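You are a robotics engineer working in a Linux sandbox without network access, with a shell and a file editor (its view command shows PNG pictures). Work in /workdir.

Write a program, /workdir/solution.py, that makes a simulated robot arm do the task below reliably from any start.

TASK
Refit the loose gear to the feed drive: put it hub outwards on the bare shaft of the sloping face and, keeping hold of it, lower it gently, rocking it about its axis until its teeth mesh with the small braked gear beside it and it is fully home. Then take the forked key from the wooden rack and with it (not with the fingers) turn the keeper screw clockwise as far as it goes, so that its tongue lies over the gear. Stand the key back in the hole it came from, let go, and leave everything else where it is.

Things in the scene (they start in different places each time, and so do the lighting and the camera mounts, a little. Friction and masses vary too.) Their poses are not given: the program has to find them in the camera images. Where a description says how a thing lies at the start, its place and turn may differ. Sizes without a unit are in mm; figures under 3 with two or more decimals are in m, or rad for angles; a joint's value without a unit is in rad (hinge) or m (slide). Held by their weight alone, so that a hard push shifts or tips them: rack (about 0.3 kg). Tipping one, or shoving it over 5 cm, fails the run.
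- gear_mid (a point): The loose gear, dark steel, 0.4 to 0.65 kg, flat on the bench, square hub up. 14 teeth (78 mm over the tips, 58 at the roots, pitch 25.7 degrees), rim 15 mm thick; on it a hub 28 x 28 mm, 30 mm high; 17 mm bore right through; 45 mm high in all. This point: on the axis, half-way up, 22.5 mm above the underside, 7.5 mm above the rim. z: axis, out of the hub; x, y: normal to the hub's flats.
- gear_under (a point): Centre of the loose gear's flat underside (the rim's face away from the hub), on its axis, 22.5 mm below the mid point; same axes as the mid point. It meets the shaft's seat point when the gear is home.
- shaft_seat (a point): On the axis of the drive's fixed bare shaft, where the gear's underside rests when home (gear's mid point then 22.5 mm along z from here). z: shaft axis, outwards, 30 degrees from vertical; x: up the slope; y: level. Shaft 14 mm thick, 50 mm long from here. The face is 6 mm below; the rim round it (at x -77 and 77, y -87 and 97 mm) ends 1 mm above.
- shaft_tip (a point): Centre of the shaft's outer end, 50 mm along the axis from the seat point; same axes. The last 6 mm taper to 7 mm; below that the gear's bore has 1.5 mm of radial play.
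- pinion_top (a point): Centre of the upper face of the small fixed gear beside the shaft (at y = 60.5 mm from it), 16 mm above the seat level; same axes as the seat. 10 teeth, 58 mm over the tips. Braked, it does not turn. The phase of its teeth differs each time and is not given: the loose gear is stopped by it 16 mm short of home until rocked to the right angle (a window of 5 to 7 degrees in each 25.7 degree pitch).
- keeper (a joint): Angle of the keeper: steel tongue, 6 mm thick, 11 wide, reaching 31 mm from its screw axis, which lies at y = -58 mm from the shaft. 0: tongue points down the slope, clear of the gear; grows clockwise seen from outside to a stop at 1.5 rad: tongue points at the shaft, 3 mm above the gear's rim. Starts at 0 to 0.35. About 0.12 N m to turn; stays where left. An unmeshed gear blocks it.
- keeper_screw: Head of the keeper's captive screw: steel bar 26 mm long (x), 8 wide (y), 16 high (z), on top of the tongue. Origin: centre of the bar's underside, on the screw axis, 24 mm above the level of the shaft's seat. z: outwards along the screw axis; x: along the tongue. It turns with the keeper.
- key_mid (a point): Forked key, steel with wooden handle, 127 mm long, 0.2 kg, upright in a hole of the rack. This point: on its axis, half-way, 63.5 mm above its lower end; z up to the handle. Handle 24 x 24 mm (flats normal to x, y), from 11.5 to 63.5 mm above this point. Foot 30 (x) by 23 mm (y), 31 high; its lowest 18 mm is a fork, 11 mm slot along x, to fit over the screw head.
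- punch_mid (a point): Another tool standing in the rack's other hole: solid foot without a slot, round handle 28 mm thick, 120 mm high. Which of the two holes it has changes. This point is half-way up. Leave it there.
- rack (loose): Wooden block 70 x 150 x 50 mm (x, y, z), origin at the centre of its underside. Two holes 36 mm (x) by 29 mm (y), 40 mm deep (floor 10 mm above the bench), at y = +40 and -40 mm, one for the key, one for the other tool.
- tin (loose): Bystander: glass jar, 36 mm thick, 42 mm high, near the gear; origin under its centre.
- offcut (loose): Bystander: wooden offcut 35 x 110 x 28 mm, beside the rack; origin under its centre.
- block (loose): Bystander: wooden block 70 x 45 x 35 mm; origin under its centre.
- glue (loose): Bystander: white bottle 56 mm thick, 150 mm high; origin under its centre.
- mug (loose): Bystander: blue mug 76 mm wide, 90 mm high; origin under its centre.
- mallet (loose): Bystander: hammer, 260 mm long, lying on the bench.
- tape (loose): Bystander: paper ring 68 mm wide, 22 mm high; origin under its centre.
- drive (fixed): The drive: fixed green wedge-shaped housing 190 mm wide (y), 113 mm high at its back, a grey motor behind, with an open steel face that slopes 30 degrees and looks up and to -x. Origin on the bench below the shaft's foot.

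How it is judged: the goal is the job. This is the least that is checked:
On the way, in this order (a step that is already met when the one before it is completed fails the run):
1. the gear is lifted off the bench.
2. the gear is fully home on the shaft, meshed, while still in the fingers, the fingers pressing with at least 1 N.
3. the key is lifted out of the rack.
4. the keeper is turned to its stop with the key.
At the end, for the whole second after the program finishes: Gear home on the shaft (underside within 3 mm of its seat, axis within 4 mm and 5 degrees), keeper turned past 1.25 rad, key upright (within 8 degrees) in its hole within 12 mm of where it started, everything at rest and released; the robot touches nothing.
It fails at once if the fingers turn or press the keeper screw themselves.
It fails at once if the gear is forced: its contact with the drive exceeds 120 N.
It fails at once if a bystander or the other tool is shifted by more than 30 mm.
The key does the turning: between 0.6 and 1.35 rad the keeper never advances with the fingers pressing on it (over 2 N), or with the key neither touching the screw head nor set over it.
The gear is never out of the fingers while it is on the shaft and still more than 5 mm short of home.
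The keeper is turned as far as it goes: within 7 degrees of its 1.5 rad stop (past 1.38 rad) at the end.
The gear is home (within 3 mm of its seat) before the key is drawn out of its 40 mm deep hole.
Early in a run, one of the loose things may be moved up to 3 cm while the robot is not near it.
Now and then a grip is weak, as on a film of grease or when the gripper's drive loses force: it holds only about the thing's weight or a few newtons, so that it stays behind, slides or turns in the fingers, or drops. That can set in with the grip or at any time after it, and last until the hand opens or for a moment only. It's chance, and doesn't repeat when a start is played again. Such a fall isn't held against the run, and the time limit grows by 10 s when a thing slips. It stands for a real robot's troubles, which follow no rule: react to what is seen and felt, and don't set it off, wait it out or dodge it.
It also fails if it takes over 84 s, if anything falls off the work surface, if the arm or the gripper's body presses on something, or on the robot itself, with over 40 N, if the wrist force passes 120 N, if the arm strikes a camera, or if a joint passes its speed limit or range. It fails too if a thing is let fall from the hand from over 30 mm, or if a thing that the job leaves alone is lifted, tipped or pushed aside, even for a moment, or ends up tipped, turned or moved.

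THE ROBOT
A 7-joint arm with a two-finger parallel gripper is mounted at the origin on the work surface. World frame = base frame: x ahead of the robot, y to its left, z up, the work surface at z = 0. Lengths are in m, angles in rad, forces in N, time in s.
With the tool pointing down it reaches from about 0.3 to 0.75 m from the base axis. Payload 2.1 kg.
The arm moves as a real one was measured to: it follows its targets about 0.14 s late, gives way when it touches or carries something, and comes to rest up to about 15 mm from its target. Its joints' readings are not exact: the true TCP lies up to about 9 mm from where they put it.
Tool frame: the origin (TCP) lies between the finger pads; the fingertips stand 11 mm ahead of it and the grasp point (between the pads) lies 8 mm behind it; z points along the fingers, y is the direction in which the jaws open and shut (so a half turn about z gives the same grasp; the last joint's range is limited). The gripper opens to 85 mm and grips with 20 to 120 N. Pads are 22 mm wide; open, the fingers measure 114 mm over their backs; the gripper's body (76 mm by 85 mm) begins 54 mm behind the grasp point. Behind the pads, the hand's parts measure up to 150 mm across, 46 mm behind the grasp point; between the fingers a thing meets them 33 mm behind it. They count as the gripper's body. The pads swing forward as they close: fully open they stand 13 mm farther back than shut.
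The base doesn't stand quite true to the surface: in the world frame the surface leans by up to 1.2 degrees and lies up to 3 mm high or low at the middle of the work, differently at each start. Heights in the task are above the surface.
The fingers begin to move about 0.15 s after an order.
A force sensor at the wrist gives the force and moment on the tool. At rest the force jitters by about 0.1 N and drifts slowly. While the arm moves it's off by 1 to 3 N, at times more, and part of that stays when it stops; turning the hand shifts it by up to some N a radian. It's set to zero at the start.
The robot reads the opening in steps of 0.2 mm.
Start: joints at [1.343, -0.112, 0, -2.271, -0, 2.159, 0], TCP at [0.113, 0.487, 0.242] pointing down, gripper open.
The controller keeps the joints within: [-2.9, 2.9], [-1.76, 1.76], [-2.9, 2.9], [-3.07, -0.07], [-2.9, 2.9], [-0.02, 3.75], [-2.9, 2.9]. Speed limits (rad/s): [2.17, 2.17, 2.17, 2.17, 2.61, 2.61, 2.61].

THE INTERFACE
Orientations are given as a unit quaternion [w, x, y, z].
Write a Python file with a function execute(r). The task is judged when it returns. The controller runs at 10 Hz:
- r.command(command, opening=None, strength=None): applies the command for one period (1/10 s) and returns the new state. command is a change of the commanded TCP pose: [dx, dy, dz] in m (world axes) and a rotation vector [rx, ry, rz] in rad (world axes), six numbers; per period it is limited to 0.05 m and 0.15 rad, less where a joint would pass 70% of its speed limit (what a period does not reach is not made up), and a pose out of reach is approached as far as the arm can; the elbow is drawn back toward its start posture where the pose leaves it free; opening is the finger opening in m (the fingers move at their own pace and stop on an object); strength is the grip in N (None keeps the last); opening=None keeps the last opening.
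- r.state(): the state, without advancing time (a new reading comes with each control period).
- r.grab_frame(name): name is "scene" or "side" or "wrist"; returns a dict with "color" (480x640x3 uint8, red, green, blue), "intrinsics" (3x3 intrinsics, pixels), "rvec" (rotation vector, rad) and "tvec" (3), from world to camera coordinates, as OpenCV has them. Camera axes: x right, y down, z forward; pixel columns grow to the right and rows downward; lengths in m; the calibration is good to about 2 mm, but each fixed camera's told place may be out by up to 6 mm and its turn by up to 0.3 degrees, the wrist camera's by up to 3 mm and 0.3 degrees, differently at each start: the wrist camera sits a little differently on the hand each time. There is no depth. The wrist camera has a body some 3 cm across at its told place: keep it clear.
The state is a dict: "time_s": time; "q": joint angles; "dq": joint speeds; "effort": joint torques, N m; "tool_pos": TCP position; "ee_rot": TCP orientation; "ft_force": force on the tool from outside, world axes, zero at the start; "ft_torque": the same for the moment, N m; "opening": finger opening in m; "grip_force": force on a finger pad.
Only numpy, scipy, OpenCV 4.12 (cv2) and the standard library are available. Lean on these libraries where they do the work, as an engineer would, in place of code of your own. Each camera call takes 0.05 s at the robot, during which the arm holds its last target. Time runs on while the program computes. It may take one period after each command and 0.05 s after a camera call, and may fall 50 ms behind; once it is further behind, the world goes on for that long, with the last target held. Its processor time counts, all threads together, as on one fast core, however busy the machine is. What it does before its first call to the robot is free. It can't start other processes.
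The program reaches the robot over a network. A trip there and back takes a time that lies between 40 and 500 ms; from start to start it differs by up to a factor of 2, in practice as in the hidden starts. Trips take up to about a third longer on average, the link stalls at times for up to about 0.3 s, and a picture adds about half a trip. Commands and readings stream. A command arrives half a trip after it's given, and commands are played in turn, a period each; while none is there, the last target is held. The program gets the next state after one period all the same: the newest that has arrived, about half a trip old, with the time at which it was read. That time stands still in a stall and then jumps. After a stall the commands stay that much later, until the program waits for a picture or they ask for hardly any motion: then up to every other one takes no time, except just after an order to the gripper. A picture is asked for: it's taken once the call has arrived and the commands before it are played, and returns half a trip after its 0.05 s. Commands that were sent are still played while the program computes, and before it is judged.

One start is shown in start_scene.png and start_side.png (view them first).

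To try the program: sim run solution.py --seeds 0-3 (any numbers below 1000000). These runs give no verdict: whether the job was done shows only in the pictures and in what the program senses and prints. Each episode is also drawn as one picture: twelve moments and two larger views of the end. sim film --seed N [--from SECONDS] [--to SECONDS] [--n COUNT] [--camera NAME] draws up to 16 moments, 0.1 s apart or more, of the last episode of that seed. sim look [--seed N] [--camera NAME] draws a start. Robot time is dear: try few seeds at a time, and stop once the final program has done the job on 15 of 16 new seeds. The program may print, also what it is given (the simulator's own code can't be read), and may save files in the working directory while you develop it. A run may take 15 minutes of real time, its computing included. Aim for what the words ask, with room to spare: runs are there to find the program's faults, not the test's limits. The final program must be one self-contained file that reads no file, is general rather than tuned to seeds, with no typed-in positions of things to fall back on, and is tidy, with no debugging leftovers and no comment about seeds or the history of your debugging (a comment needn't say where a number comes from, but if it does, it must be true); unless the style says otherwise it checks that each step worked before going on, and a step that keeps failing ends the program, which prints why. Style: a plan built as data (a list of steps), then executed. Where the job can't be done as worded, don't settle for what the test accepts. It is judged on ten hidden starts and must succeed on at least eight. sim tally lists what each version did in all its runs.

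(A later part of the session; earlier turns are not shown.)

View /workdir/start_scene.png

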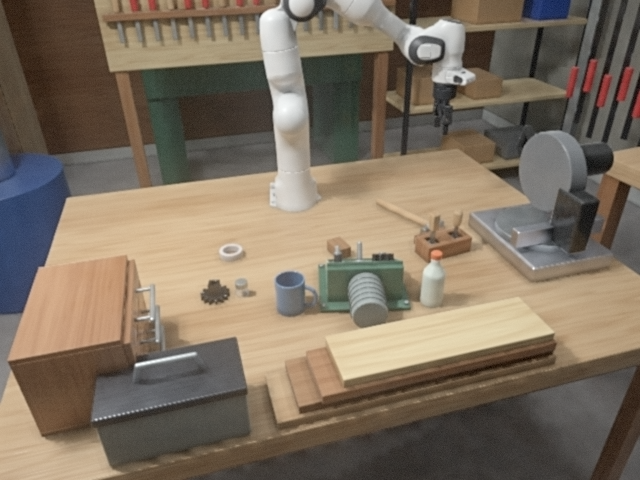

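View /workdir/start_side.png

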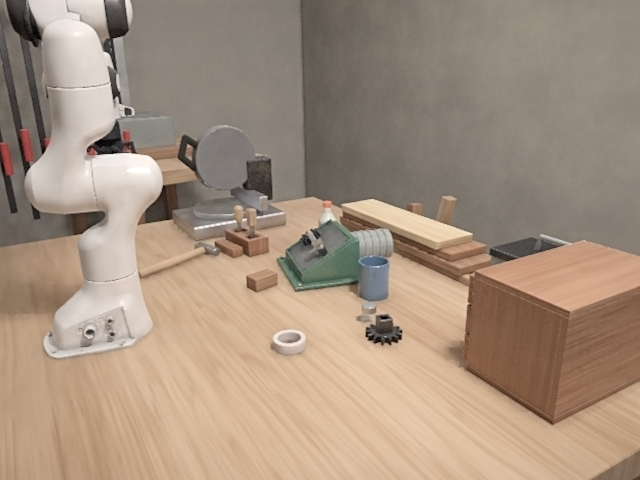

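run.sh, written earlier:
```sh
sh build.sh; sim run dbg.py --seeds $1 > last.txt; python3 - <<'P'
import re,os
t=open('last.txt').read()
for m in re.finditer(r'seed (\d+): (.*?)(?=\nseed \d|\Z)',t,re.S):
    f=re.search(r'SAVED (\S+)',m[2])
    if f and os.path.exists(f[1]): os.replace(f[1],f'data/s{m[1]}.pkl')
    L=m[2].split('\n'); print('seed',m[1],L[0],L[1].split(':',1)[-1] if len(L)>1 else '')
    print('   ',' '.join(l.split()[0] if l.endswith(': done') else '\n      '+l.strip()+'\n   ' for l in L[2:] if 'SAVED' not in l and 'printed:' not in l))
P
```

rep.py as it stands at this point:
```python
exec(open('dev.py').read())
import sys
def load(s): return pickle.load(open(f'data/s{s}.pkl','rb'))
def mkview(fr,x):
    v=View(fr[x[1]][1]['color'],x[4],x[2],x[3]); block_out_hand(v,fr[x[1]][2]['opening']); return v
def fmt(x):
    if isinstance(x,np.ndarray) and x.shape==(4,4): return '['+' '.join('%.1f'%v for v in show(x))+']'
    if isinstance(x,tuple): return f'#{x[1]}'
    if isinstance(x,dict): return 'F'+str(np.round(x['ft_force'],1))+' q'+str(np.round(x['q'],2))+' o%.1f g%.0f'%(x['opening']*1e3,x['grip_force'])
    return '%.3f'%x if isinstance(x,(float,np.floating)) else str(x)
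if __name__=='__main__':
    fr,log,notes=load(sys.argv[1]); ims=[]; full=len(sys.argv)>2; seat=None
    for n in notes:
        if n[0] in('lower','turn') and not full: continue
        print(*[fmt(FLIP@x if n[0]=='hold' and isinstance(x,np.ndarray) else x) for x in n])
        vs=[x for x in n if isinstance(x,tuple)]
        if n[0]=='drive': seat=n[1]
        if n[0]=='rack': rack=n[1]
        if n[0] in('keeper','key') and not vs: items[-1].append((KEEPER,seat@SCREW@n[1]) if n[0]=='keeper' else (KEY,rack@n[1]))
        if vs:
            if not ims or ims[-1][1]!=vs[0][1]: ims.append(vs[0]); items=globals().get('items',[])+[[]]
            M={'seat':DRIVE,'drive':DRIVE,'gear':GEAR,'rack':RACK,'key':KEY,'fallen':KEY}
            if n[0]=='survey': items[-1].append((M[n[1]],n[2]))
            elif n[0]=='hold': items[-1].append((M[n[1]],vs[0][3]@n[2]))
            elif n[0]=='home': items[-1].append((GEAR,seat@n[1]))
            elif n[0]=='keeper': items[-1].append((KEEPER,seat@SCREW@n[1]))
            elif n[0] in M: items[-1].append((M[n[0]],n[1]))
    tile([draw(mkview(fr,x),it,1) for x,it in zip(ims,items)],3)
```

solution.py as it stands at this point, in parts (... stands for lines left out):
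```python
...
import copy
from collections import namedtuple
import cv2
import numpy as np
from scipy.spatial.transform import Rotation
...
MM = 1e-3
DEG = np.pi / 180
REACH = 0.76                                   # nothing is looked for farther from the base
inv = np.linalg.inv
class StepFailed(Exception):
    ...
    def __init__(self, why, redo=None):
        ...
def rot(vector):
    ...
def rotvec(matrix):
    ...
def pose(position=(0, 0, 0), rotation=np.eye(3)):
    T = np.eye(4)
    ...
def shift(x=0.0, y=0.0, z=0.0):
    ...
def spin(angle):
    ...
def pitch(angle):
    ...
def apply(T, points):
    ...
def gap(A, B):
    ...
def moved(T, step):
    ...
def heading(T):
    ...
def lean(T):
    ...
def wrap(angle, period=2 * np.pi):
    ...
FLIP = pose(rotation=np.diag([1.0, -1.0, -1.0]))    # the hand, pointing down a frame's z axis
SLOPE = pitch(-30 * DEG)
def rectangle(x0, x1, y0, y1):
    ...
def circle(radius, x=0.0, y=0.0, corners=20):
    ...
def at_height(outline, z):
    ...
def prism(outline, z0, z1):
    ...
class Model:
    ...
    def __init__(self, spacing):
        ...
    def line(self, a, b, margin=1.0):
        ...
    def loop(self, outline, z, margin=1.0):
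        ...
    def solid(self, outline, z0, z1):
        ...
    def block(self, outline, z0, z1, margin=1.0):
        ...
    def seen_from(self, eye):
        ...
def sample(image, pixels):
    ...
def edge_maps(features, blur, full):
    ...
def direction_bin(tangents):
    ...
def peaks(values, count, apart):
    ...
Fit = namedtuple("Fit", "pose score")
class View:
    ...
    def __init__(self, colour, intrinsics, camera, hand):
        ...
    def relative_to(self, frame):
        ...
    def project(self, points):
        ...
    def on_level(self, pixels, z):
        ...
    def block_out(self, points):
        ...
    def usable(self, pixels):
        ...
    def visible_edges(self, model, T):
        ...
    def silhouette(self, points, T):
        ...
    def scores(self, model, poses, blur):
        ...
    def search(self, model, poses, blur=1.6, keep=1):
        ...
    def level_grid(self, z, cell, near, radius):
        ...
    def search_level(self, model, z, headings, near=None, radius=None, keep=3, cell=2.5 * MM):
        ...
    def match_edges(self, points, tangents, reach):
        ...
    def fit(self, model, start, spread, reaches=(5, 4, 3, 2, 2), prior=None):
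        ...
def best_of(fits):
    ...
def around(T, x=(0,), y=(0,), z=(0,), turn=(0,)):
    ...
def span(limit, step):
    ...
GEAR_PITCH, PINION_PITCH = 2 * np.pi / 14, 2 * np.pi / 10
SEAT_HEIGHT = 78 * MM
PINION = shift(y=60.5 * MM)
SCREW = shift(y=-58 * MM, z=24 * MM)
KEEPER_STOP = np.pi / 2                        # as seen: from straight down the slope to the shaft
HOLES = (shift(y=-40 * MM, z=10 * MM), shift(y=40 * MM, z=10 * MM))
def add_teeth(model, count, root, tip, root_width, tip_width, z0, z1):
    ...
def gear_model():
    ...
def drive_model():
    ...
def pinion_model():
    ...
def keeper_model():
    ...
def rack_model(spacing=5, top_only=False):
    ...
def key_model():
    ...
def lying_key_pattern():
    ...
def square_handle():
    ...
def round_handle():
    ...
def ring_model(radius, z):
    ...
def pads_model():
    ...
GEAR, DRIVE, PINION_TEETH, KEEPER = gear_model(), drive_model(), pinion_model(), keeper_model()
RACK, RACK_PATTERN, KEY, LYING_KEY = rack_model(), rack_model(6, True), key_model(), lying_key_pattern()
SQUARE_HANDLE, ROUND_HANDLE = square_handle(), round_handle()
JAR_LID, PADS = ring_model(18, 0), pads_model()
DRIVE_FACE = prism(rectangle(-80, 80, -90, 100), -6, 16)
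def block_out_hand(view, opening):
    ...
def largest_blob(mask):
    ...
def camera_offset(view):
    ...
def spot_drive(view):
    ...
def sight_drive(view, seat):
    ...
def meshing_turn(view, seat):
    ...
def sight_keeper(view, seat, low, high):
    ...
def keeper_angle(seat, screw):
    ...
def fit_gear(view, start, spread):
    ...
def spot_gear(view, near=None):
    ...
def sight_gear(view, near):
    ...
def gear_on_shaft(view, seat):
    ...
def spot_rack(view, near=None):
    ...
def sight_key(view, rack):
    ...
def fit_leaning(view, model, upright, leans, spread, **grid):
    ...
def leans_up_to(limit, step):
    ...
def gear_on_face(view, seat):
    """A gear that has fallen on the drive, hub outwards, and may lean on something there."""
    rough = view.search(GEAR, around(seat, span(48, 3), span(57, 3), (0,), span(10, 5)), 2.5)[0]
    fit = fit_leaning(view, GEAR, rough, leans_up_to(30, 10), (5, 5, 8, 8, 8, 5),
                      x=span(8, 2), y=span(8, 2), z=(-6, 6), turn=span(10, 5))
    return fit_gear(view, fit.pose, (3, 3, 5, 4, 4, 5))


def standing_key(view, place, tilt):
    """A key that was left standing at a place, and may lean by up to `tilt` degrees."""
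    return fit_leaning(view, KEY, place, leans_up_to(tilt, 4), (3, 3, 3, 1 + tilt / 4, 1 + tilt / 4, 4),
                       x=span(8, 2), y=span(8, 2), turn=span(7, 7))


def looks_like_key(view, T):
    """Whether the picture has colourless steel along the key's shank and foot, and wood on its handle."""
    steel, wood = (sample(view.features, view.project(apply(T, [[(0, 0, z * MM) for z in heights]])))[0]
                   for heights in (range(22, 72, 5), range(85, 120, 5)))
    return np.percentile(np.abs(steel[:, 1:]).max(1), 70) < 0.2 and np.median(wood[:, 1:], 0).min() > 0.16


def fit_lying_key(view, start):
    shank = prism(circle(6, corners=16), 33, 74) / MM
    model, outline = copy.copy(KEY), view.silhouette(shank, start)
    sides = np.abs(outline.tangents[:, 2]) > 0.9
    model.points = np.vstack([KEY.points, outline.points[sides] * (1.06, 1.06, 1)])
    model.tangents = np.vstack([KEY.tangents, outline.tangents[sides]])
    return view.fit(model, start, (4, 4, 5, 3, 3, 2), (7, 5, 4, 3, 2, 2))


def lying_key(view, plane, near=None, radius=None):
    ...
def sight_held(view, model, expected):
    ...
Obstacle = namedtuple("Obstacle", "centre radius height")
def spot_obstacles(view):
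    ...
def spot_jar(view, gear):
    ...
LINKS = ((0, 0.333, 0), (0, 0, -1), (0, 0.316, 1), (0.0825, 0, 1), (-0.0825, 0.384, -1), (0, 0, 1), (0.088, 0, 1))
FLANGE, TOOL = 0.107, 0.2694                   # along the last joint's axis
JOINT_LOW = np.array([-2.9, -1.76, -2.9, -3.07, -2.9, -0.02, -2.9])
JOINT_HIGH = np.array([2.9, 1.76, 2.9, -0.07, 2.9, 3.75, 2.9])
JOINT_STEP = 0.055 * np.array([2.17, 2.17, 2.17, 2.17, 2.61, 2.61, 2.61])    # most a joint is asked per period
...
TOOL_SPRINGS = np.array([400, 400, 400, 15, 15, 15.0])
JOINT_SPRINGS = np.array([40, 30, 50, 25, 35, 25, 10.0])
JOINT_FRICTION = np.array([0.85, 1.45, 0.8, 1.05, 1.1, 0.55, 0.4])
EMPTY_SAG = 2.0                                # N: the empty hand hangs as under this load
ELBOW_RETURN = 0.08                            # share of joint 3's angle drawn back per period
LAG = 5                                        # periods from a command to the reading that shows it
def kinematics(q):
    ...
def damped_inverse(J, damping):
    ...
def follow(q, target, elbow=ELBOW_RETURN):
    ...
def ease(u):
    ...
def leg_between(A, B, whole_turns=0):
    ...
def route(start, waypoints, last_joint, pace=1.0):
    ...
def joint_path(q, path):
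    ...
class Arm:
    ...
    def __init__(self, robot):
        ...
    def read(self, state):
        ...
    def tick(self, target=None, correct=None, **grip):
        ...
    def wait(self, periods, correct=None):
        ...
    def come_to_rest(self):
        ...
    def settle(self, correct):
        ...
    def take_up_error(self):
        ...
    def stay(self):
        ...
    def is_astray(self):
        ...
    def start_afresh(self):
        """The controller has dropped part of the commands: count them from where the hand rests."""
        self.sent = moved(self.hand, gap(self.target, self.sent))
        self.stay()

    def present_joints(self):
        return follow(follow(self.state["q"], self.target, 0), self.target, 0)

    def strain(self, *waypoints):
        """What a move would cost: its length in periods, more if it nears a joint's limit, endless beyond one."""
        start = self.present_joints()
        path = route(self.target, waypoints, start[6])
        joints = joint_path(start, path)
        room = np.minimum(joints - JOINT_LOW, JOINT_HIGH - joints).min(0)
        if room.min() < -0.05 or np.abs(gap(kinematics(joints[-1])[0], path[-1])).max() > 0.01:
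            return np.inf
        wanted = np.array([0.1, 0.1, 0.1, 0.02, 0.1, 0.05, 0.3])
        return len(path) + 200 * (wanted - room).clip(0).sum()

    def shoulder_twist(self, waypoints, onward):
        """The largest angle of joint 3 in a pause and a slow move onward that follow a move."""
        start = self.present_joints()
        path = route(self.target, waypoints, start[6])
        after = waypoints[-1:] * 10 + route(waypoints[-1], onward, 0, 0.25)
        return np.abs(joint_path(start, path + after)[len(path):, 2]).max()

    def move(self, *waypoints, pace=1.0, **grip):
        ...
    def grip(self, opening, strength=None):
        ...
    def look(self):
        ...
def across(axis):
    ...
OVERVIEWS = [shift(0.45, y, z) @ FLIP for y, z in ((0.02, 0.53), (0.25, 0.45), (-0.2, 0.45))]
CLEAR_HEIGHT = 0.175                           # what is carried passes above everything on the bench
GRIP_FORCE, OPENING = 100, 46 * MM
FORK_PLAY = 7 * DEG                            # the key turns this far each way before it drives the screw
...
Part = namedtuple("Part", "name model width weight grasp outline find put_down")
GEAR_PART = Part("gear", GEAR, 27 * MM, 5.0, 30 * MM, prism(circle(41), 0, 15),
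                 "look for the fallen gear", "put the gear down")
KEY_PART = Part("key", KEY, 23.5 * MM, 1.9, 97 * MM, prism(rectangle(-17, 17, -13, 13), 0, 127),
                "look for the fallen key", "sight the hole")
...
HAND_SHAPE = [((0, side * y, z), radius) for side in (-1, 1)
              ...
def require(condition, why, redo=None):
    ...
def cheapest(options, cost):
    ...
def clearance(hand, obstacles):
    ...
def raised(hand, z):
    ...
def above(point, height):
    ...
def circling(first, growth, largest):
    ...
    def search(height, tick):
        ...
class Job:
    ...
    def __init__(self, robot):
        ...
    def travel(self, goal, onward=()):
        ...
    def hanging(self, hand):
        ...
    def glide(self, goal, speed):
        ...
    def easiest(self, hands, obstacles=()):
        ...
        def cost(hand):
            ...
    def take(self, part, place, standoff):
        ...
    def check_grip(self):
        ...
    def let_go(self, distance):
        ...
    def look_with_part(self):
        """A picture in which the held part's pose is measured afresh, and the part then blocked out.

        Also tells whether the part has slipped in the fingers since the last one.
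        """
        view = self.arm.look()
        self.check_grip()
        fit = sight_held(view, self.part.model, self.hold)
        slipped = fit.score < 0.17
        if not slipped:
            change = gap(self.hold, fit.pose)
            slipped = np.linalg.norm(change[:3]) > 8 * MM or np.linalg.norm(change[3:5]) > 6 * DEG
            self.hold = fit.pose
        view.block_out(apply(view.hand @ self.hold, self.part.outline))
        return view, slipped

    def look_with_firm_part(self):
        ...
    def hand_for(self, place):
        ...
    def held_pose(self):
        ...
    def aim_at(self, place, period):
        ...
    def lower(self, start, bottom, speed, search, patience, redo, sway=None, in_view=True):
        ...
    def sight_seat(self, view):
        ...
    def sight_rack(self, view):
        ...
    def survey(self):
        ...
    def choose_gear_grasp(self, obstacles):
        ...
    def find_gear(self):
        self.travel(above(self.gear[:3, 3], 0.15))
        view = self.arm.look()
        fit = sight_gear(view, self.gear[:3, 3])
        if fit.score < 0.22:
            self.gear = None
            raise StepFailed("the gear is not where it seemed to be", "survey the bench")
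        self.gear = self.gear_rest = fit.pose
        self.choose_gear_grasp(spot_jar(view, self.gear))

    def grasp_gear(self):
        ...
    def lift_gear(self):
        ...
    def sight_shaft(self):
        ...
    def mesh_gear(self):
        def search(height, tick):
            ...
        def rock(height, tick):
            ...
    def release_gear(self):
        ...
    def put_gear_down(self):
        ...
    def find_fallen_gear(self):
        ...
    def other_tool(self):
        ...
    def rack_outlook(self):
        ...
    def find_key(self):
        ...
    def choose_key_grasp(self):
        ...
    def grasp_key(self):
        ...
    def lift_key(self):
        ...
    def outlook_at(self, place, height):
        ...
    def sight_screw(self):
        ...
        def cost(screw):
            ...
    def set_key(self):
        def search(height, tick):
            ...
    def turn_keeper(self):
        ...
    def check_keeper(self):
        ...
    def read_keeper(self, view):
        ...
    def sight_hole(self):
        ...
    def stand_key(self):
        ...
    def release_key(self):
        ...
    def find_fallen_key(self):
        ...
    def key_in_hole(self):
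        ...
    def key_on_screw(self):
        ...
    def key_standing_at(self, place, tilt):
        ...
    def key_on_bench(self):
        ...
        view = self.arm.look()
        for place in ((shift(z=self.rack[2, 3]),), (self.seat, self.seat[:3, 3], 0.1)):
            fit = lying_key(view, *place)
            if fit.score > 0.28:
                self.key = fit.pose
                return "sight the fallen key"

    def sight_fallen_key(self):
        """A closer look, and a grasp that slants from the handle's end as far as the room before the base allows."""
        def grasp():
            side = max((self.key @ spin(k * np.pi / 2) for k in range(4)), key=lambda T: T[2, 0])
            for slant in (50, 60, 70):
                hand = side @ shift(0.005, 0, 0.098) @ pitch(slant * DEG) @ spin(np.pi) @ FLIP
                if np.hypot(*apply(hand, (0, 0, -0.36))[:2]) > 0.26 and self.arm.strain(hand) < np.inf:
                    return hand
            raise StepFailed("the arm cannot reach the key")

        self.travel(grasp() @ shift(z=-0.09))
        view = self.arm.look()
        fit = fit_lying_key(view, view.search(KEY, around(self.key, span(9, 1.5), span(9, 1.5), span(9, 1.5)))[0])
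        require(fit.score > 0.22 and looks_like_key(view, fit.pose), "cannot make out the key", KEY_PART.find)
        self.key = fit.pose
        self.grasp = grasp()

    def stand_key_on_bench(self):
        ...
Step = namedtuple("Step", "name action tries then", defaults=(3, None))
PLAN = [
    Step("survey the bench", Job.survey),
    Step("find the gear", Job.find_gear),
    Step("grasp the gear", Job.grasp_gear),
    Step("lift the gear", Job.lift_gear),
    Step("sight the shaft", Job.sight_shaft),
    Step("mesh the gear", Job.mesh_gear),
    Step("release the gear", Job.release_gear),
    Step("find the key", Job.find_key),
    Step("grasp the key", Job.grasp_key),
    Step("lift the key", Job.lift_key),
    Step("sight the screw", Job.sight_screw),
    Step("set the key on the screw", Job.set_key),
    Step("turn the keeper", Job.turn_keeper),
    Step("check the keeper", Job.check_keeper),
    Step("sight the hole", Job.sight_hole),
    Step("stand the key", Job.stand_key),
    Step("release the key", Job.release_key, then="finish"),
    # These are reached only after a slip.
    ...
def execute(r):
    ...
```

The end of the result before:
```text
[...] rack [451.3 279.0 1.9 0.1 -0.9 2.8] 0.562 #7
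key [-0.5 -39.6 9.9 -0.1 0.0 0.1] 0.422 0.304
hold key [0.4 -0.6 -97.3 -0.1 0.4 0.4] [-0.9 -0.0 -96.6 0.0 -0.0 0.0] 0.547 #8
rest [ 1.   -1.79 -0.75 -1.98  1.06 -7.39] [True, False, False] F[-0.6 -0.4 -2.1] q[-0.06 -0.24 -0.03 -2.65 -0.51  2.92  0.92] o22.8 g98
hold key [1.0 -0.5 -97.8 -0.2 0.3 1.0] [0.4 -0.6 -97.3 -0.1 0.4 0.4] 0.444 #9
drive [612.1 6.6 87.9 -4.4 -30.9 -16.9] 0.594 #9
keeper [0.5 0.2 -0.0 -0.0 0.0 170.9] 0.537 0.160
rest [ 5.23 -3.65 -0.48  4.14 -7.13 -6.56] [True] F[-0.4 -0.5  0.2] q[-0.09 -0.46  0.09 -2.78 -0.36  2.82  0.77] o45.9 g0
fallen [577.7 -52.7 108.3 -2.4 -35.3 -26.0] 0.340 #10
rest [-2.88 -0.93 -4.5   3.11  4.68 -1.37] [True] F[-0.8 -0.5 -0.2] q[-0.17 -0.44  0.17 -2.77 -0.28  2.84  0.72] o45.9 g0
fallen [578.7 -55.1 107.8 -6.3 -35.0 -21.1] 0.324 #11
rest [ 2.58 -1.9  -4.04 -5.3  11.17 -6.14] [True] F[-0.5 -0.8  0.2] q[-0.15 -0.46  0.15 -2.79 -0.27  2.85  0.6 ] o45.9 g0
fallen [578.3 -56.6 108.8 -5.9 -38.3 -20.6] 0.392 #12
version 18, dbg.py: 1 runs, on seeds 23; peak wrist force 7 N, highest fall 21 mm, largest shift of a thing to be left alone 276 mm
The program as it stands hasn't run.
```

```bash
cd /workdir && cp data/s23.pkl data/s923.pkl; python3 -c "
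import cv2,numpy as np
m=cv2.imread('m.png'); print(m.shape); cv2.imwrite('m2.png',m[960:])"; sim film --seed 23 --from 35 --to 39 --n 8 --camera wrist
```

View /workdir/m2.png

```text
(1920, 1920, 3)
picture: /workdir/pics/part_14_23.png
```

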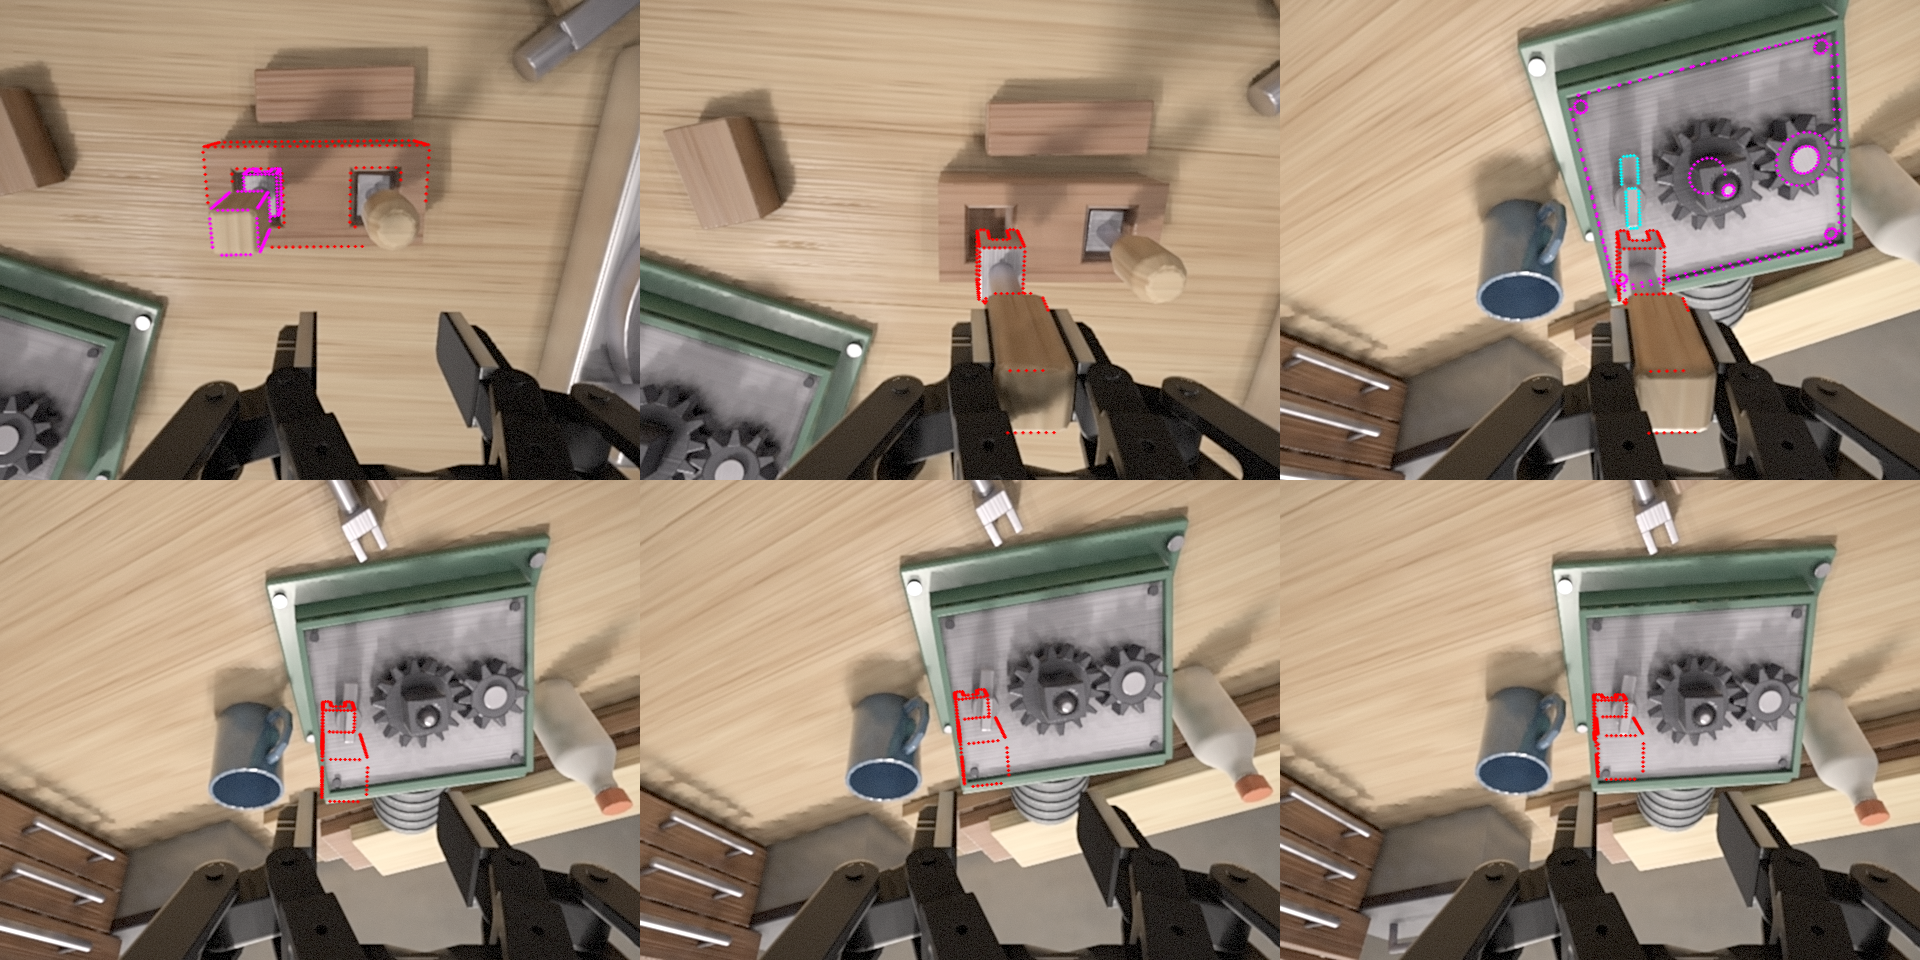

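```bash
cd /workdir && python3 - <<'P'
exec(open('ed.py').read())
between(c,"def standing_key","def fit_lying_key",'''def key_colours(view, T, heights):
    """Red against green, and green against blue, at these heights (mm) along the key's axis."""
    return sample(view.features, view.project(apply(T, [[(0, 0, z * MM) for z in heights]])))[0, :, 1:]


def has_wooden_handle(view, T):
    return np.median(key_colours(view, T, range(85, 120, 5)), 0).min() > 0.16


def looks_like_key(view, T):
    """Whether the picture has colourless steel along the key's foot and shank, and wood on its handle."""
    steel = np.abs(key_colours(view, T, range(22, 72, 5))).max(1)
    return np.percentile(steel, 70) < 0.2 and has_wooden_handle(view, T)


def standing_key(view, place, tilt):
    """A key that was left standing at a place, and may lean by up to `tilt` degrees."""
    fit = fit_leaning(view, KEY, place, leans_up_to(tilt, 4), (3, 3, 3, 1 + tilt / 4, 1 + tilt / 4, 4),
                      x=span(8, 2), y=span(8, 2), turn=span(7, 7))
    return Fit(fit.pose, fit.score * has_wooden_handle(view, fit.pose))


''')
between(d,"    def strain(self","    def shoulder_twist",'''    def strain(self, *waypoints):
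        """What a move would cost: its length in periods, more near a joint's limit or a straight wrist."""
        start = self.present_joints()
        path = route(self.target, waypoints, start[6])
        joints = joint_path(start, path)
        room = np.minimum(joints - JOINT_LOW, JOINT_HIGH - joints).min(0)
        if room.min() < -0.1 or np.abs(gap(kinematics(joints[-1])[0], path[-1])).max() > 0.01:
            return np.inf
        wanted = np.array([0.1, 0.1, 0.1, 0.1, 0.1, 0.75, 0.3])
        return len(path) + 200 * (wanted - room).clip(0).sum()

''')
between(e,"    def sight_fallen_key","        view = self.arm.look()",'''    def sight_fallen_key(self):
        """A closer look, and a grasp that slants from the handle's end as far as the arm comfortably can."""
        def grasp():
            side = max((self.key @ spin(k * np.pi / 2) for k in range(4)), key=lambda T: T[2, 0])
            hands = [side @ shift(0.005, 0, 0.098) @ pitch(slant * DEG) @ spin(np.pi) @ FLIP for slant in (50, 62, 74)]
            return cheapest(hands, lambda hand: self.arm.strain(hand @ shift(z=-0.09), hand) - 40 * hand[2, 2])

        self.travel(grasp() @ shift(z=-0.09))
''')
P
DROPS='[["set the key on the screw",8]]' sh run.sh 23; python3 rep.py 23 | tail -22;  sim tally | tail -2
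```

```text
seed 23 stopped at 84.00 s: out of time (84.0 s, 4.91 s of it while the program computed)  {'wrist_N': 6.63, 'joint_speed': 0.56}
    2.8 5.6 11.1 13.0 16.6 22.1 24.1 26.3 29.8 31.5 34.2 
      0.0 s HARNESS drop in set the key on the screw
    
      37.2 s  set the key on the screw: the key slipped out of the fingers
    
      40.6 s  look for the fallen key: done
    
      46.2 s  sight the fallen key: done
    48.8 50.7 63.1 66.5 68.2 71.9 79.5 83.8
hold key [0.4 -0.7 -97.3 -0.1 0.4 0.4] [-0.8 0.0 -96.7 0.0 0.0 0.0] 0.540 #8
rest [ 1.13 -1.85 -0.43 -2.29  0.91 -6.7 ] [True, False, False] F[-0.4 -0.9 -1.9] q[-0.06 -0.24 -0.03 -2.65 -0.51  2.92  0.92] o22.8 g98
hold key [1.0 -0.6 -97.8 -0.2 0.3 0.9] [0.4 -0.7 -97.3 -0.1 0.4 0.4] 0.448 #9
drive [612.1 6.7 87.8 -4.4 -31.0 -16.9] 0.596 #9
keeper [0.7 -0.7 -0.0 -0.0 0.0 168.8] 0.494 0.195
rest [ 6.04 -3.8  -1.31  5.09 -4.19 -7.63] [True] F[-0.2 -0.9 -0.2] q[-0.1  -0.46  0.1  -2.79 -0.36  2.83  0.81] o45.9 g0
fallen [579.3 -52.1 108.1 -3.8 -35.4 -22.3] 0.000 #10
rest [-1.99  4.25  1.62 -1.82 -8.22 11.67] [True] F[-0.2 -0.6  0. ] q[ 0.13 -0.26 -0.08 -1.68 -0.02  1.41  0.06] o45.9 g0
fallen [497.6 44.6 14.5 105.0 37.3 -102.0] 0.499 #11
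rest [ 0.31  1.61  2.86 -5.07 -4.04  0.64] [True] F[-1.4  0.2  0.2] q[ 0.14 -0.13 -0.52 -2.87  1.57  2.59  0.59] o45.9 g0
fallen [491.4 37.1 22.2 105.6 36.3 -100.9] 0.550 #12
hold key [-74.1 -0.7 -69.7 -0.6 49.9 -0.7] [-73.6 -0.0 -67.1 -0.0 50.0 0.0] 0.575 #13
rest [-1.01 -2.39 -5.65 -8.97 18.1  -1.18] [True] F[-0.  -0.3 -1.7] q[-0.17 -0.14  0.07 -2.78  2.04  2.58 -2.55] o21.9 g98
rest [-0.21  1.54  4.24 -4.11 -6.72  1.17] [True] F[-0.2 -0.3 -0.4] q[-0.41 -0.17  0.41 -2.5   0.1   2.34 -0.59] o45.9 g0
fallen [467.5 15.2 1.0 -0.5 -0.3 29.0] 0.540 #14
hold key [0.5 -0.1 -99.8 -0.2 0.1 0.4] [1.2 0.0 -99.7 0.0 -0.0 0.0] 0.517 #15
rest [ 1.03 -1.75 -1.02 -2.59  1.72 -5.92] [True, False, False] F[-0.7 -1.1 -2.3] q[-0.33 -0.26  0.27 -2.66 -0.25  2.94  0.72] o22.8 g98
hold key [1.0 -0.0 -100.8 -0.3 -0.0 1.0] [0.5 -0.1 -99.8 -0.2 0.1 0.4] 0.460 #16
drive [612.1 6.8 88.4 -4.5 -30.9 -16.9] 0.581 #16
keeper [0.3 -0.8 -0.0 -0.0 -0.0 168.2] 0.507 0.206
hold key [1.3 0.2 -101.4 -0.2 0.1 0.7] [1.0 -0.0 -100.8 -0.3 -0.0 1.0] 0.417 #17
hold key [0.8 0.0 -101.8 -0.3 0.5 0.1] [1.3 0.2 -101.4 -0.2 0.1 0.7] 0.390 #18
version 19, dbg.py: 1 runs, on seeds 23; peak wrist force 7 N, highest fall 37 mm, largest shift of a thing to be left alone 320 mm
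The program as it stands hasn't run.
```

```bash
cd /workdir && python3 rep.py 23 full | awk '$1=="lower" && $2>70 || $1=="turn"' | cut -c1-150 | awk 'NR%2==0'
```

```text
lower 74.375 [1.6 -1.2 26.7 -0.2 -0.0 0.0] 0.024 0 0.052 F[-1.  -0.9 -2.5] q[-0.38 -0.24  0.32 -2.7  -0.35  2.99  0.81] o22.8 g98
lower 74.575 [1.7 -1.5 26.6 -0.3 -0.1 0.0] 0.021 0 0.087 F[-1.  -0.9 -2.4] q[-0.38 -0.24  0.32 -2.7  -0.35  2.99  0.81] o22.8 g98
lower 74.775 [0.6 -0.2 25.3 -0.2 -0.1 0.1] 0.018 0 0.049 F[-0.3 -0.8 -2.1] q[-0.38 -0.24  0.32 -2.7  -0.36  2.99  0.82] o22.8 g98
lower 74.958 [-1.3 2.2 22.7 0.1 -0.0 0.1] 0.015 0 0.478 F[-1.  -1.4 -1.8] q[-0.38 -0.23  0.32 -2.7  -0.38  3.    0.84] o22.8 g98
lower 75.175 [-2.5 2.7 19.4 0.2 0.1 0.1] 0.012 0 0.460 F[-1.  -0.2 -2.1] q[-0.38 -0.21  0.32 -2.69 -0.4   3.01  0.85] o22.8 g98
lower 75.375 [-0.1 -0.6 16.3 0.0 -0.0 0.0] 0.009 0 0.636 F[-0.6 -0.8 -1.5] q[-0.39 -0.2   0.32 -2.69 -0.42  3.02  0.87] o22.8 g98
lower 75.567 [1.6 -3.2 13.1 -0.0 -0.1 -0.1] 0.006 0 0.102 F[-0.7 -0.6 -2.3] q[-0.4  -0.19  0.32 -2.68 -0.45  3.02  0.88] o22.8 g98
lower 76.225 [2.1 -0.1 11.3 0.1 -0.1 -0.2] 0.006 2 0.030 F[-0.4 -0.6 -2.2] q[-0.41 -0.18  0.32 -2.68 -0.47  3.03  0.9 ] o22.8 g98
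lower 76.425 [1.3 1.5 11.3 0.1 -0.1 0.0] 0.005 4 0.432 F[-0.8 -0.6 -1.9] q[-0.41 -0.18  0.33 -2.68 -0.47  3.03  0.9 ] o22.8 g98
lower 76.617 [0.5 3.5 11.1 0.1 -0.2 0.7] 0.005 6 3.394 F[-2.9 -0.4  0.3] q[-0.42 -0.18  0.33 -2.68 -0.49  3.03  0.91] o22.8 g98
lower 76.767 [0.5 3.7 11.1 0.1 -0.2 1.1] 0.005 8 3.817 F[-2.6 -0.4  0.9] q[-0.42 -0.18  0.33 -2.67 -0.5   3.03  0.91] o22.8 g98
lower 77.008 [2.1 0.3 10.8 -0.0 -0.3 1.4] 0.005 10 0.613 F[-0.8 -0.7 -1.7] q[-0.42 -0.18  0.33 -2.68 -0.5   3.03  0.9 ] o22.8 g98
lower 77.225 [2.2 -0.7 10.4 0.1 -0.4 1.3] 0.004 12 0.360 F[ 0.2 -0.  -1.6] q[-0.42 -0.18  0.32 -2.68 -0.5   3.04  0.9 ] o22.8 g98
lower 77.417 [1.3 -0.4 10.3 0.2 -0.4 -0.0] 0.003 14 0.571 F[-0.3 -0.6 -1.5] q[-0.42 -0.18  0.32 -2.68 -0.5   3.04  0.92] o22.8 g98
lower 77.617 [-1.8 2.0 8.1 0.1 -0.1 -2.0] 0.001 15 0.448 F[-1.4 -1.7 -2.1] q[-0.44 -0.17  0.35 -2.68 -0.51  3.04  0.97] o22.8 g98
lower 77.825 [-2.2 1.7 5.9 -0.4 0.1 -3.1] -0.001 15 0.752 F[-2.3 -2.1 -2.2] q[-0.45 -0.17  0.37 -2.67 -0.53  3.03  1.01] o22.8 g98
lower 78.025 [-2.8 1.7 4.5 -0.3 0.2 -2.6] -0.003 15 0.598 F[-1.7 -2.  -2. ] q[-0.45 -0.16  0.37 -2.67 -0.54  3.03  1.01] o22.8 g98
lower 78.217 [-3.6 1.7 2.8 -0.2 0.1 -2.0] -0.005 15 0.182 F[-0.8 -1.1 -2.1] q[-0.46 -0.16  0.36 -2.67 -0.55  3.04  1.01] o22.8 g98
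lower 78.425 [-3.1 1.6 0.6 -0.2 0.1 -1.9] -0.007 15 0.267 F[-0.9 -1.3 -2.1] q[-0.46 -0.15  0.36 -2.66 -0.58  3.04  1.03] o22.8 g98
lower 78.625 [-2.8 1.5 -1.7 -0.2 0.1 -1.9] -0.009 15 0.747 F[-1.2 -0.8 -1.8] q[-0.47 -0.14  0.36 -2.65 -0.61  3.04  1.05] o22.8 g98
lower 78.825 [-2.7 1.5 -3.7 -0.2 0.1 -1.9] -0.011 15 0.392 F[-0.9 -0.8 -2. ] q[-0.47 -0.13  0.36 -2.65 -0.63  3.05  1.07] o22.8 g98
lower 79.025 [-2.3 1.5 -5.1 -0.2 -0.0 -1.9] -0.013 15 5.028 F[-4.2 -0.4  1.5] q[-0.48 -0.12  0.36 -2.64 -0.66  3.05  1.09] o22.8 g99
turn 80.225 [-1.4 -0.7 -2.5 -0.1 0.3 -0.7] 0 -0.011 F[-0.9 -0.7 -2. ] q[-0.44 -0.13  0.33 -2.65 -0.63  3.05  1.03] o22.8 g98
turn 80.425 [-0.4 -0.2 -1.1 -0.1 0.1 -2.4] 0 0.009 F[-0.3 -1.1 -2.6] q[-0.44 -0.14  0.33 -2.65 -0.63  3.05  1.06] o22.8 g98
turn 80.625 [-1.0 0.4 -1.2 -0.1 0.1 -7.7] 0 0.128 F[-0.2 -0.4 -2. ] q[-0.46 -0.14  0.35 -2.65 -0.63  3.05  1.16] o22.8 g98
turn 80.825 [-1.0 0.3 -1.2 -0.2 -0.0 -15.8] 0 0.121 F[ 1.5 -0.9 -2.2] q[-0.49 -0.14  0.38 -2.65 -0.63  3.05  1.3 ] o22.8 g98
turn 81.017 [-0.8 0.3 -1.2 -0.2 -0.1 -25.8] 0 0.125 F[-0.2  0.2 -2.7] q[-0.53 -0.14  0.42 -2.65 -0.61  3.05  1.47] o22.8 g98
turn 81.225 [-0.6 0.3 -1.2 -0.3 0.0 -38.3] 0 0.090 F[-1.7 -0.3 -2.1] q[-0.56 -0.14  0.46 -2.65 -0.58  3.04  1.66] o22.8 g98
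turn 81.417 [-0.6 0.3 -1.2 -0.3 0.2 -50.2] 0 0.082 F[-2.  -0.3 -3. ] q[-0.58 -0.15  0.5  -2.65 -0.53  3.04  1.83] o22.8 g98
turn 81.625 [-0.5 0.2 -1.2 -0.4 0.3 -62.3] 0 0.050 F[-2.4 -1.2 -2.4] q[-0.61 -0.15  0.53 -2.65 -0.5   3.04  2.02] o22.8 g98
turn 81.825 [-0.5 0.1 -1.2 -0.4 0.3 -72.1] 0 0.061 F[-2.5 -0.5 -3. ] q[-0.64 -0.15  0.56 -2.65 -0.47  3.04  2.17] o22.8 g98
turn 82.025 [-0.5 0.1 -1.2 -0.4 0.3 -79.6] 0 0.050 F[-1.7 -0.6 -2.5] q[-0.65 -0.15  0.57 -2.65 -0.45  3.04  2.28] o22.8 g98
turn 82.225 [-0.6 -0.0 -1.2 -0.4 0.2 -83.5] 0 0.030 F[-2.3 -0.8 -1.5] q[-0.66 -0.15  0.58 -2.65 -0.45  3.04  2.35] o22.8 g98
turn 82.425 [-0.6 -0.1 -1.3 -0.4 0.2 -85.2] 0 0.037 F[-3.  -0.2 -0.6] q[-0.66 -0.16  0.59 -2.65 -0.45  3.04  2.38] o22.8 g98
turn 82.617 [-0.6 -0.1 -1.3 -0.4 0.2 -86.5] 0 0.148 F[-2.4 -0.4 -0.3] q[-0.66 -0.16  0.59 -2.65 -0.45  3.04  2.4 ] o22.8 g99
turn 82.825 [-0.6 0.0 -1.2 -0.4 0.2 -87.4] 0 0.361 F[-2.3 -1.6 -1.5] q[-0.66 -0.16  0.59 -2.65 -0.45  3.04  2.42] o22.8 g98
```

```bash
cd /workdir && cat > t10.py <<'P'
exec(open('rep.py').read().split("if __name__")[0])
import matplotlib; matplotlib.use('Agg'); import matplotlib.pyplot as plt
S=sys.argv[1:]; fig,ax=plt.subplots(len(S),3,figsize=(18,2.0*len(S)),squeeze=False)
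for a,s in zip(ax,S):
    fr,log,notes=load(s); L=[n for n in notes if n[0]=='lower']; seg=[[L[0]]]
    for p,n in zip(L,L[1:]):
        if n[1]-p[1]>2: seg.append([])
        seg[-1].append(n)
    for b,g in zip(a,seg[:1]+seg[-2:] if len(seg)>2 else seg):
        t=np.array([n[1] for n in g]); x=np.array([show(n[2]) for n in g]); b.plot(t,x[:,0],'r',t,x[:,1],'g',t,x[:,2]/10,'k',t,x[:,5],'m:',t,[n[5]/2 for n in g],'c'); b.set_ylim(-5,7); b.grid(); b.set_ylabel(s)
plt.tight_layout(); plt.savefig('m.png',dpi=90)
P
python3 t10.py 11 20 22 25 621 23 924 2>&1 | tail -3
```

```bash
cd /workdir && cat armmodel.py ctl2.py
```

```text
    import matplotlib; matplotlib.use('Agg'); import matplotlib.pyplot as plt
    ^^^^^^^^^^^^^^^^^
ModuleNotFoundError: No module named 'matplotlib'
```

```text
import numpy as np
from scipy.spatial.transform import Rotation as Ro
DH=[(0,.333,0),(0,0,-np.pi/2),(0,.316,np.pi/2),(.0825,0,np.pi/2),(-.0825,.384,-np.pi/2),(0,0,np.pi/2),(.088,0,np.pi/2)]
def frames(q):
    T=np.eye(4);out=[]
    for (a,d,al),t in zip(DH,q):
        c,s,ca,sa=np.cos(t),np.sin(t),np.cos(al),np.sin(al)
        T=T@np.array([[c,-s,0,a],[s*ca,c*ca,-sa,-d*sa],[s*sa,c*sa,ca,d*ca],[0,0,0,1]]); out.append(T)
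    return np.array(out)
def jac(F,p,n=7):
    J=np.vstack([np.cross(F[:,:3,2],p-F[:,:3,3]).T,F[:,:3,2].T]); J[:,n:]=0; return J
Q0=np.array([1.343,-.112,0,-2.271,0,2.159,0])
MASS=np.array([4.97,.647,3.229,3.588,1.226,1.667,.7355+1.2])
COM=np.array([[.0039,.0021,-.0476],[-.0031,-.0287,.0035],[.0275,.0393,-.0665],[-.0532,.1044,.0275],[-.012,.0411,-.0384],[.0601,-.0141,-.0105],[0.0,0,.125]])
INE=np.array([.02,.02,.03,.025,.025,.004,.008])
def tcp(F): return F[-1,:3,3]+.2694*F[-1,:3,2]
def massmat(F,arm):
    M=np.diag(arm).astype(float)
    for i in range(7):
        J=jac(F,F[i,:3,3]+F[i,:3,:3]@COM[i],i+1); M+=MASS[i]*J[:3].T@J[:3]+INE[i]*J[3:].T@J[3:]
    return M
def ik(qd,P,Q,kn):
    q=qd.copy()
    for it in range(3):
        F=frames(q);p=tcp(F);J=jac(F,p); e=np.r_[P-p,Ro.from_matrix(Q@F[-1,:3,:3].T).as_rotvec()]
        Ji=J.T@np.linalg.inv(J@J.T+1e-5*np.eye(6)); q=q+Ji@e
        if it==0: q=q-kn*(np.eye(7)-Ji@J)[:,2]*qd[2]
    return q
class Plant:
    dt=.005
    def __init__(s,p,q):
        s.p=p;s.q=q.copy();s.v=np.zeros(7);s.qd=q.copy();s.qf=q.copy();s.fr=np.zeros(7);s.n=0;s.F=np.zeros(6);s.qd0=q.copy();s.ph=1
    def target(s,P,Q): s.qd0=s.qd; s.qd=ik(s.qd,P,Q,s.p['kn'][0]); s.ph=0
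    def step(s):
        p=s.p;dt=s.dt
        if s.n%10==0:
            F=frames(s.q); J=jac(F,F[-1,:3,3]+p['L'][0]*F[-1,:3,2]); s.J=jac(F,tcp(F))
            s.K=J.T@(np.repeat(p['kx'],3)[:,None]*J)+np.diag(p['kq']); s.D=J.T@(np.repeat(p['dx'],3)[:,None]*J)+np.diag(p['dq'])
            s.A=np.linalg.inv(massmat(F,p['arm'])+dt*s.D)*dt; s.dA=np.diag(s.A)
        s.n+=1; s.ph=min(1,s.ph+dt/p['ramp'][0])
        s.qf=s.qd0+(s.qd-s.qd0)*s.ph
        s.tau=s.K@(s.qf-s.q)-s.D@s.v
        v=s.v+s.A@(s.tau+s.J.T@s.F+p['off']+s.fr)
        f=p['f']
        for i in (0,1,2,3,4,5,6,0,1,2,3,4,5,6):
            n=min(f[i],max(-f[i],s.fr[i]-v[i]/s.dA[i])); v+=s.A[i]*(n-s.fr[i]); s.fr[i]=n
        s.v=v; s.q=s.q+dt*v
P0=dict(kn=[.07],L=[.107],kx=[400,15],kq=[40,30,50,25,35,25,10],dx=[37,2],dq=[4,6,5,5,3,2,1],arm=[.3,.3,.3,.3,.1,.1,.1],ramp=[.05],f=[1,1.3,1,1.2,1.1,.5,.4],off=[0]*7)
P0={k:np.array(v,float) for k,v in P0.items()}
import os; os.environ['OMP_NUM_THREADS']='1'; os.environ['OPENBLAS_NUM_THREADS']='1'
import armmodel as am, pickle, sys
from multiprocessing import Pool
exec(open('src/a_base.py').read())
SRC=open('src/d_arm.py').read()
PF=pickle.load(open('arm.pkl','rb'))
class Mock:
    def __init__(s,rng,q):
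        p={k:v*(1+.12*rng.standard_normal(len(v))) for k,v in PF.items()}; s.pl=am.Plant(p,q); F=am.frames(q); s.P=am.tcp(F); s.Q=F[-1,:3,:3]; s.h=[q]*80; s.d=int(rng.uniform(.1,.28)/.005); s.t=0
    def state(s):
        q=s.h[-1-s.d]; F=am.frames(q); return dict(q=q,time_s=s.t,tool_pos=am.tcp(F),ee_rot=np.roll(Rotation.from_matrix(F[-1,:3,:3]).as_quat(),1))
    def command(s,c,**k):
        s.P=s.P+c[:3]; s.Q=rot(c[3:])@s.Q; s.pl.target(s.P,s.Q); s.t+=.1
        for i in range(20): s.pl.step(); s.h.append(s.pl.q)
        return s.state()
def trial(a):
    seed,o=a; rng=np.random.default_rng(seed); q=am.Q0; g=dict(globals())
    exec(SRC.replace('0.3 * correct',f"{o[0]} * correct").replace('LAG = 4',f'LAG = {o[1]}').replace('/ 0.0015',f'/ {o[2]}').replace('JOINT_FRICTION * self.drag',f'{o[3]}*JOINT_FRICTION * self.drag').replace('1e-3) @ change',f'1e-3) @ change*{o[4]}'),g)
    p0=np.array([.45,rng.choice([-.3,.3]),.27])
    for i in range(1,41): u=min(1,i/20); q=am.ik(q,am.tcp(am.frames(am.Q0))*(1-u)+u*p0,rot((0,0,1.34*(1-u)))@FLIP[:3,:3],.079)
    m=Mock(rng,q); A=g['Arm'](m); m.pl.F[2]=-2; A.load=2*rng.uniform(.8,1.2)
    S=shift(rng.uniform(.46,.63),rng.uniform(-.12,.12),.078)@spin(rng.uniform(-.4,.4))@SLOPE@shift(0,-.058,.024+.097)
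    A.move(S@shift(.025,0,.04)@FLIP); A.come_to_rest(); A.take_up_error()
    A.move(S@shift(z=.036)@FLIP,S@shift(z=.026)@FLIP); A.come_to_rest(); L=g['across'](S[:3,2]); A.wait(o[5],L); out=[]
    for i in range(16):
        A.tick(A.target@shift(z=.0015),L)
        if i in(3,6,9,15): out.append(abs(apply(inv(S),am.tcp(am.frames(m.pl.q)))[1])*1e3)
    return out
if __name__=='__main__':
    np.set_printoptions(linewidth=200,suppress=True,precision=2); pool=Pool(4)
    for o in [(.3,4,.0015,1,1,3),(.3,4,.0015,1,1,8),(.2,4,.0015,1,1,5),(.2,5,.003,1,1,5),(.3,5,.003,1,1,5),(.2,5,.0015,1,0,5),(.3,5,.0015,1,0,5),(.3,5,.0015,1,.3,5),(.12,5,.0015,1,1,5),(.3,5,.003,.85,.5,5),(.3,5,.003,1,.5,0),(.3,5,.006,1,1,5)]:
        r=np.array(pool.map(trial,[(s,o) for s in range(64)])); print(o,np.median(r,0),np.percentile(r,92,0))
```

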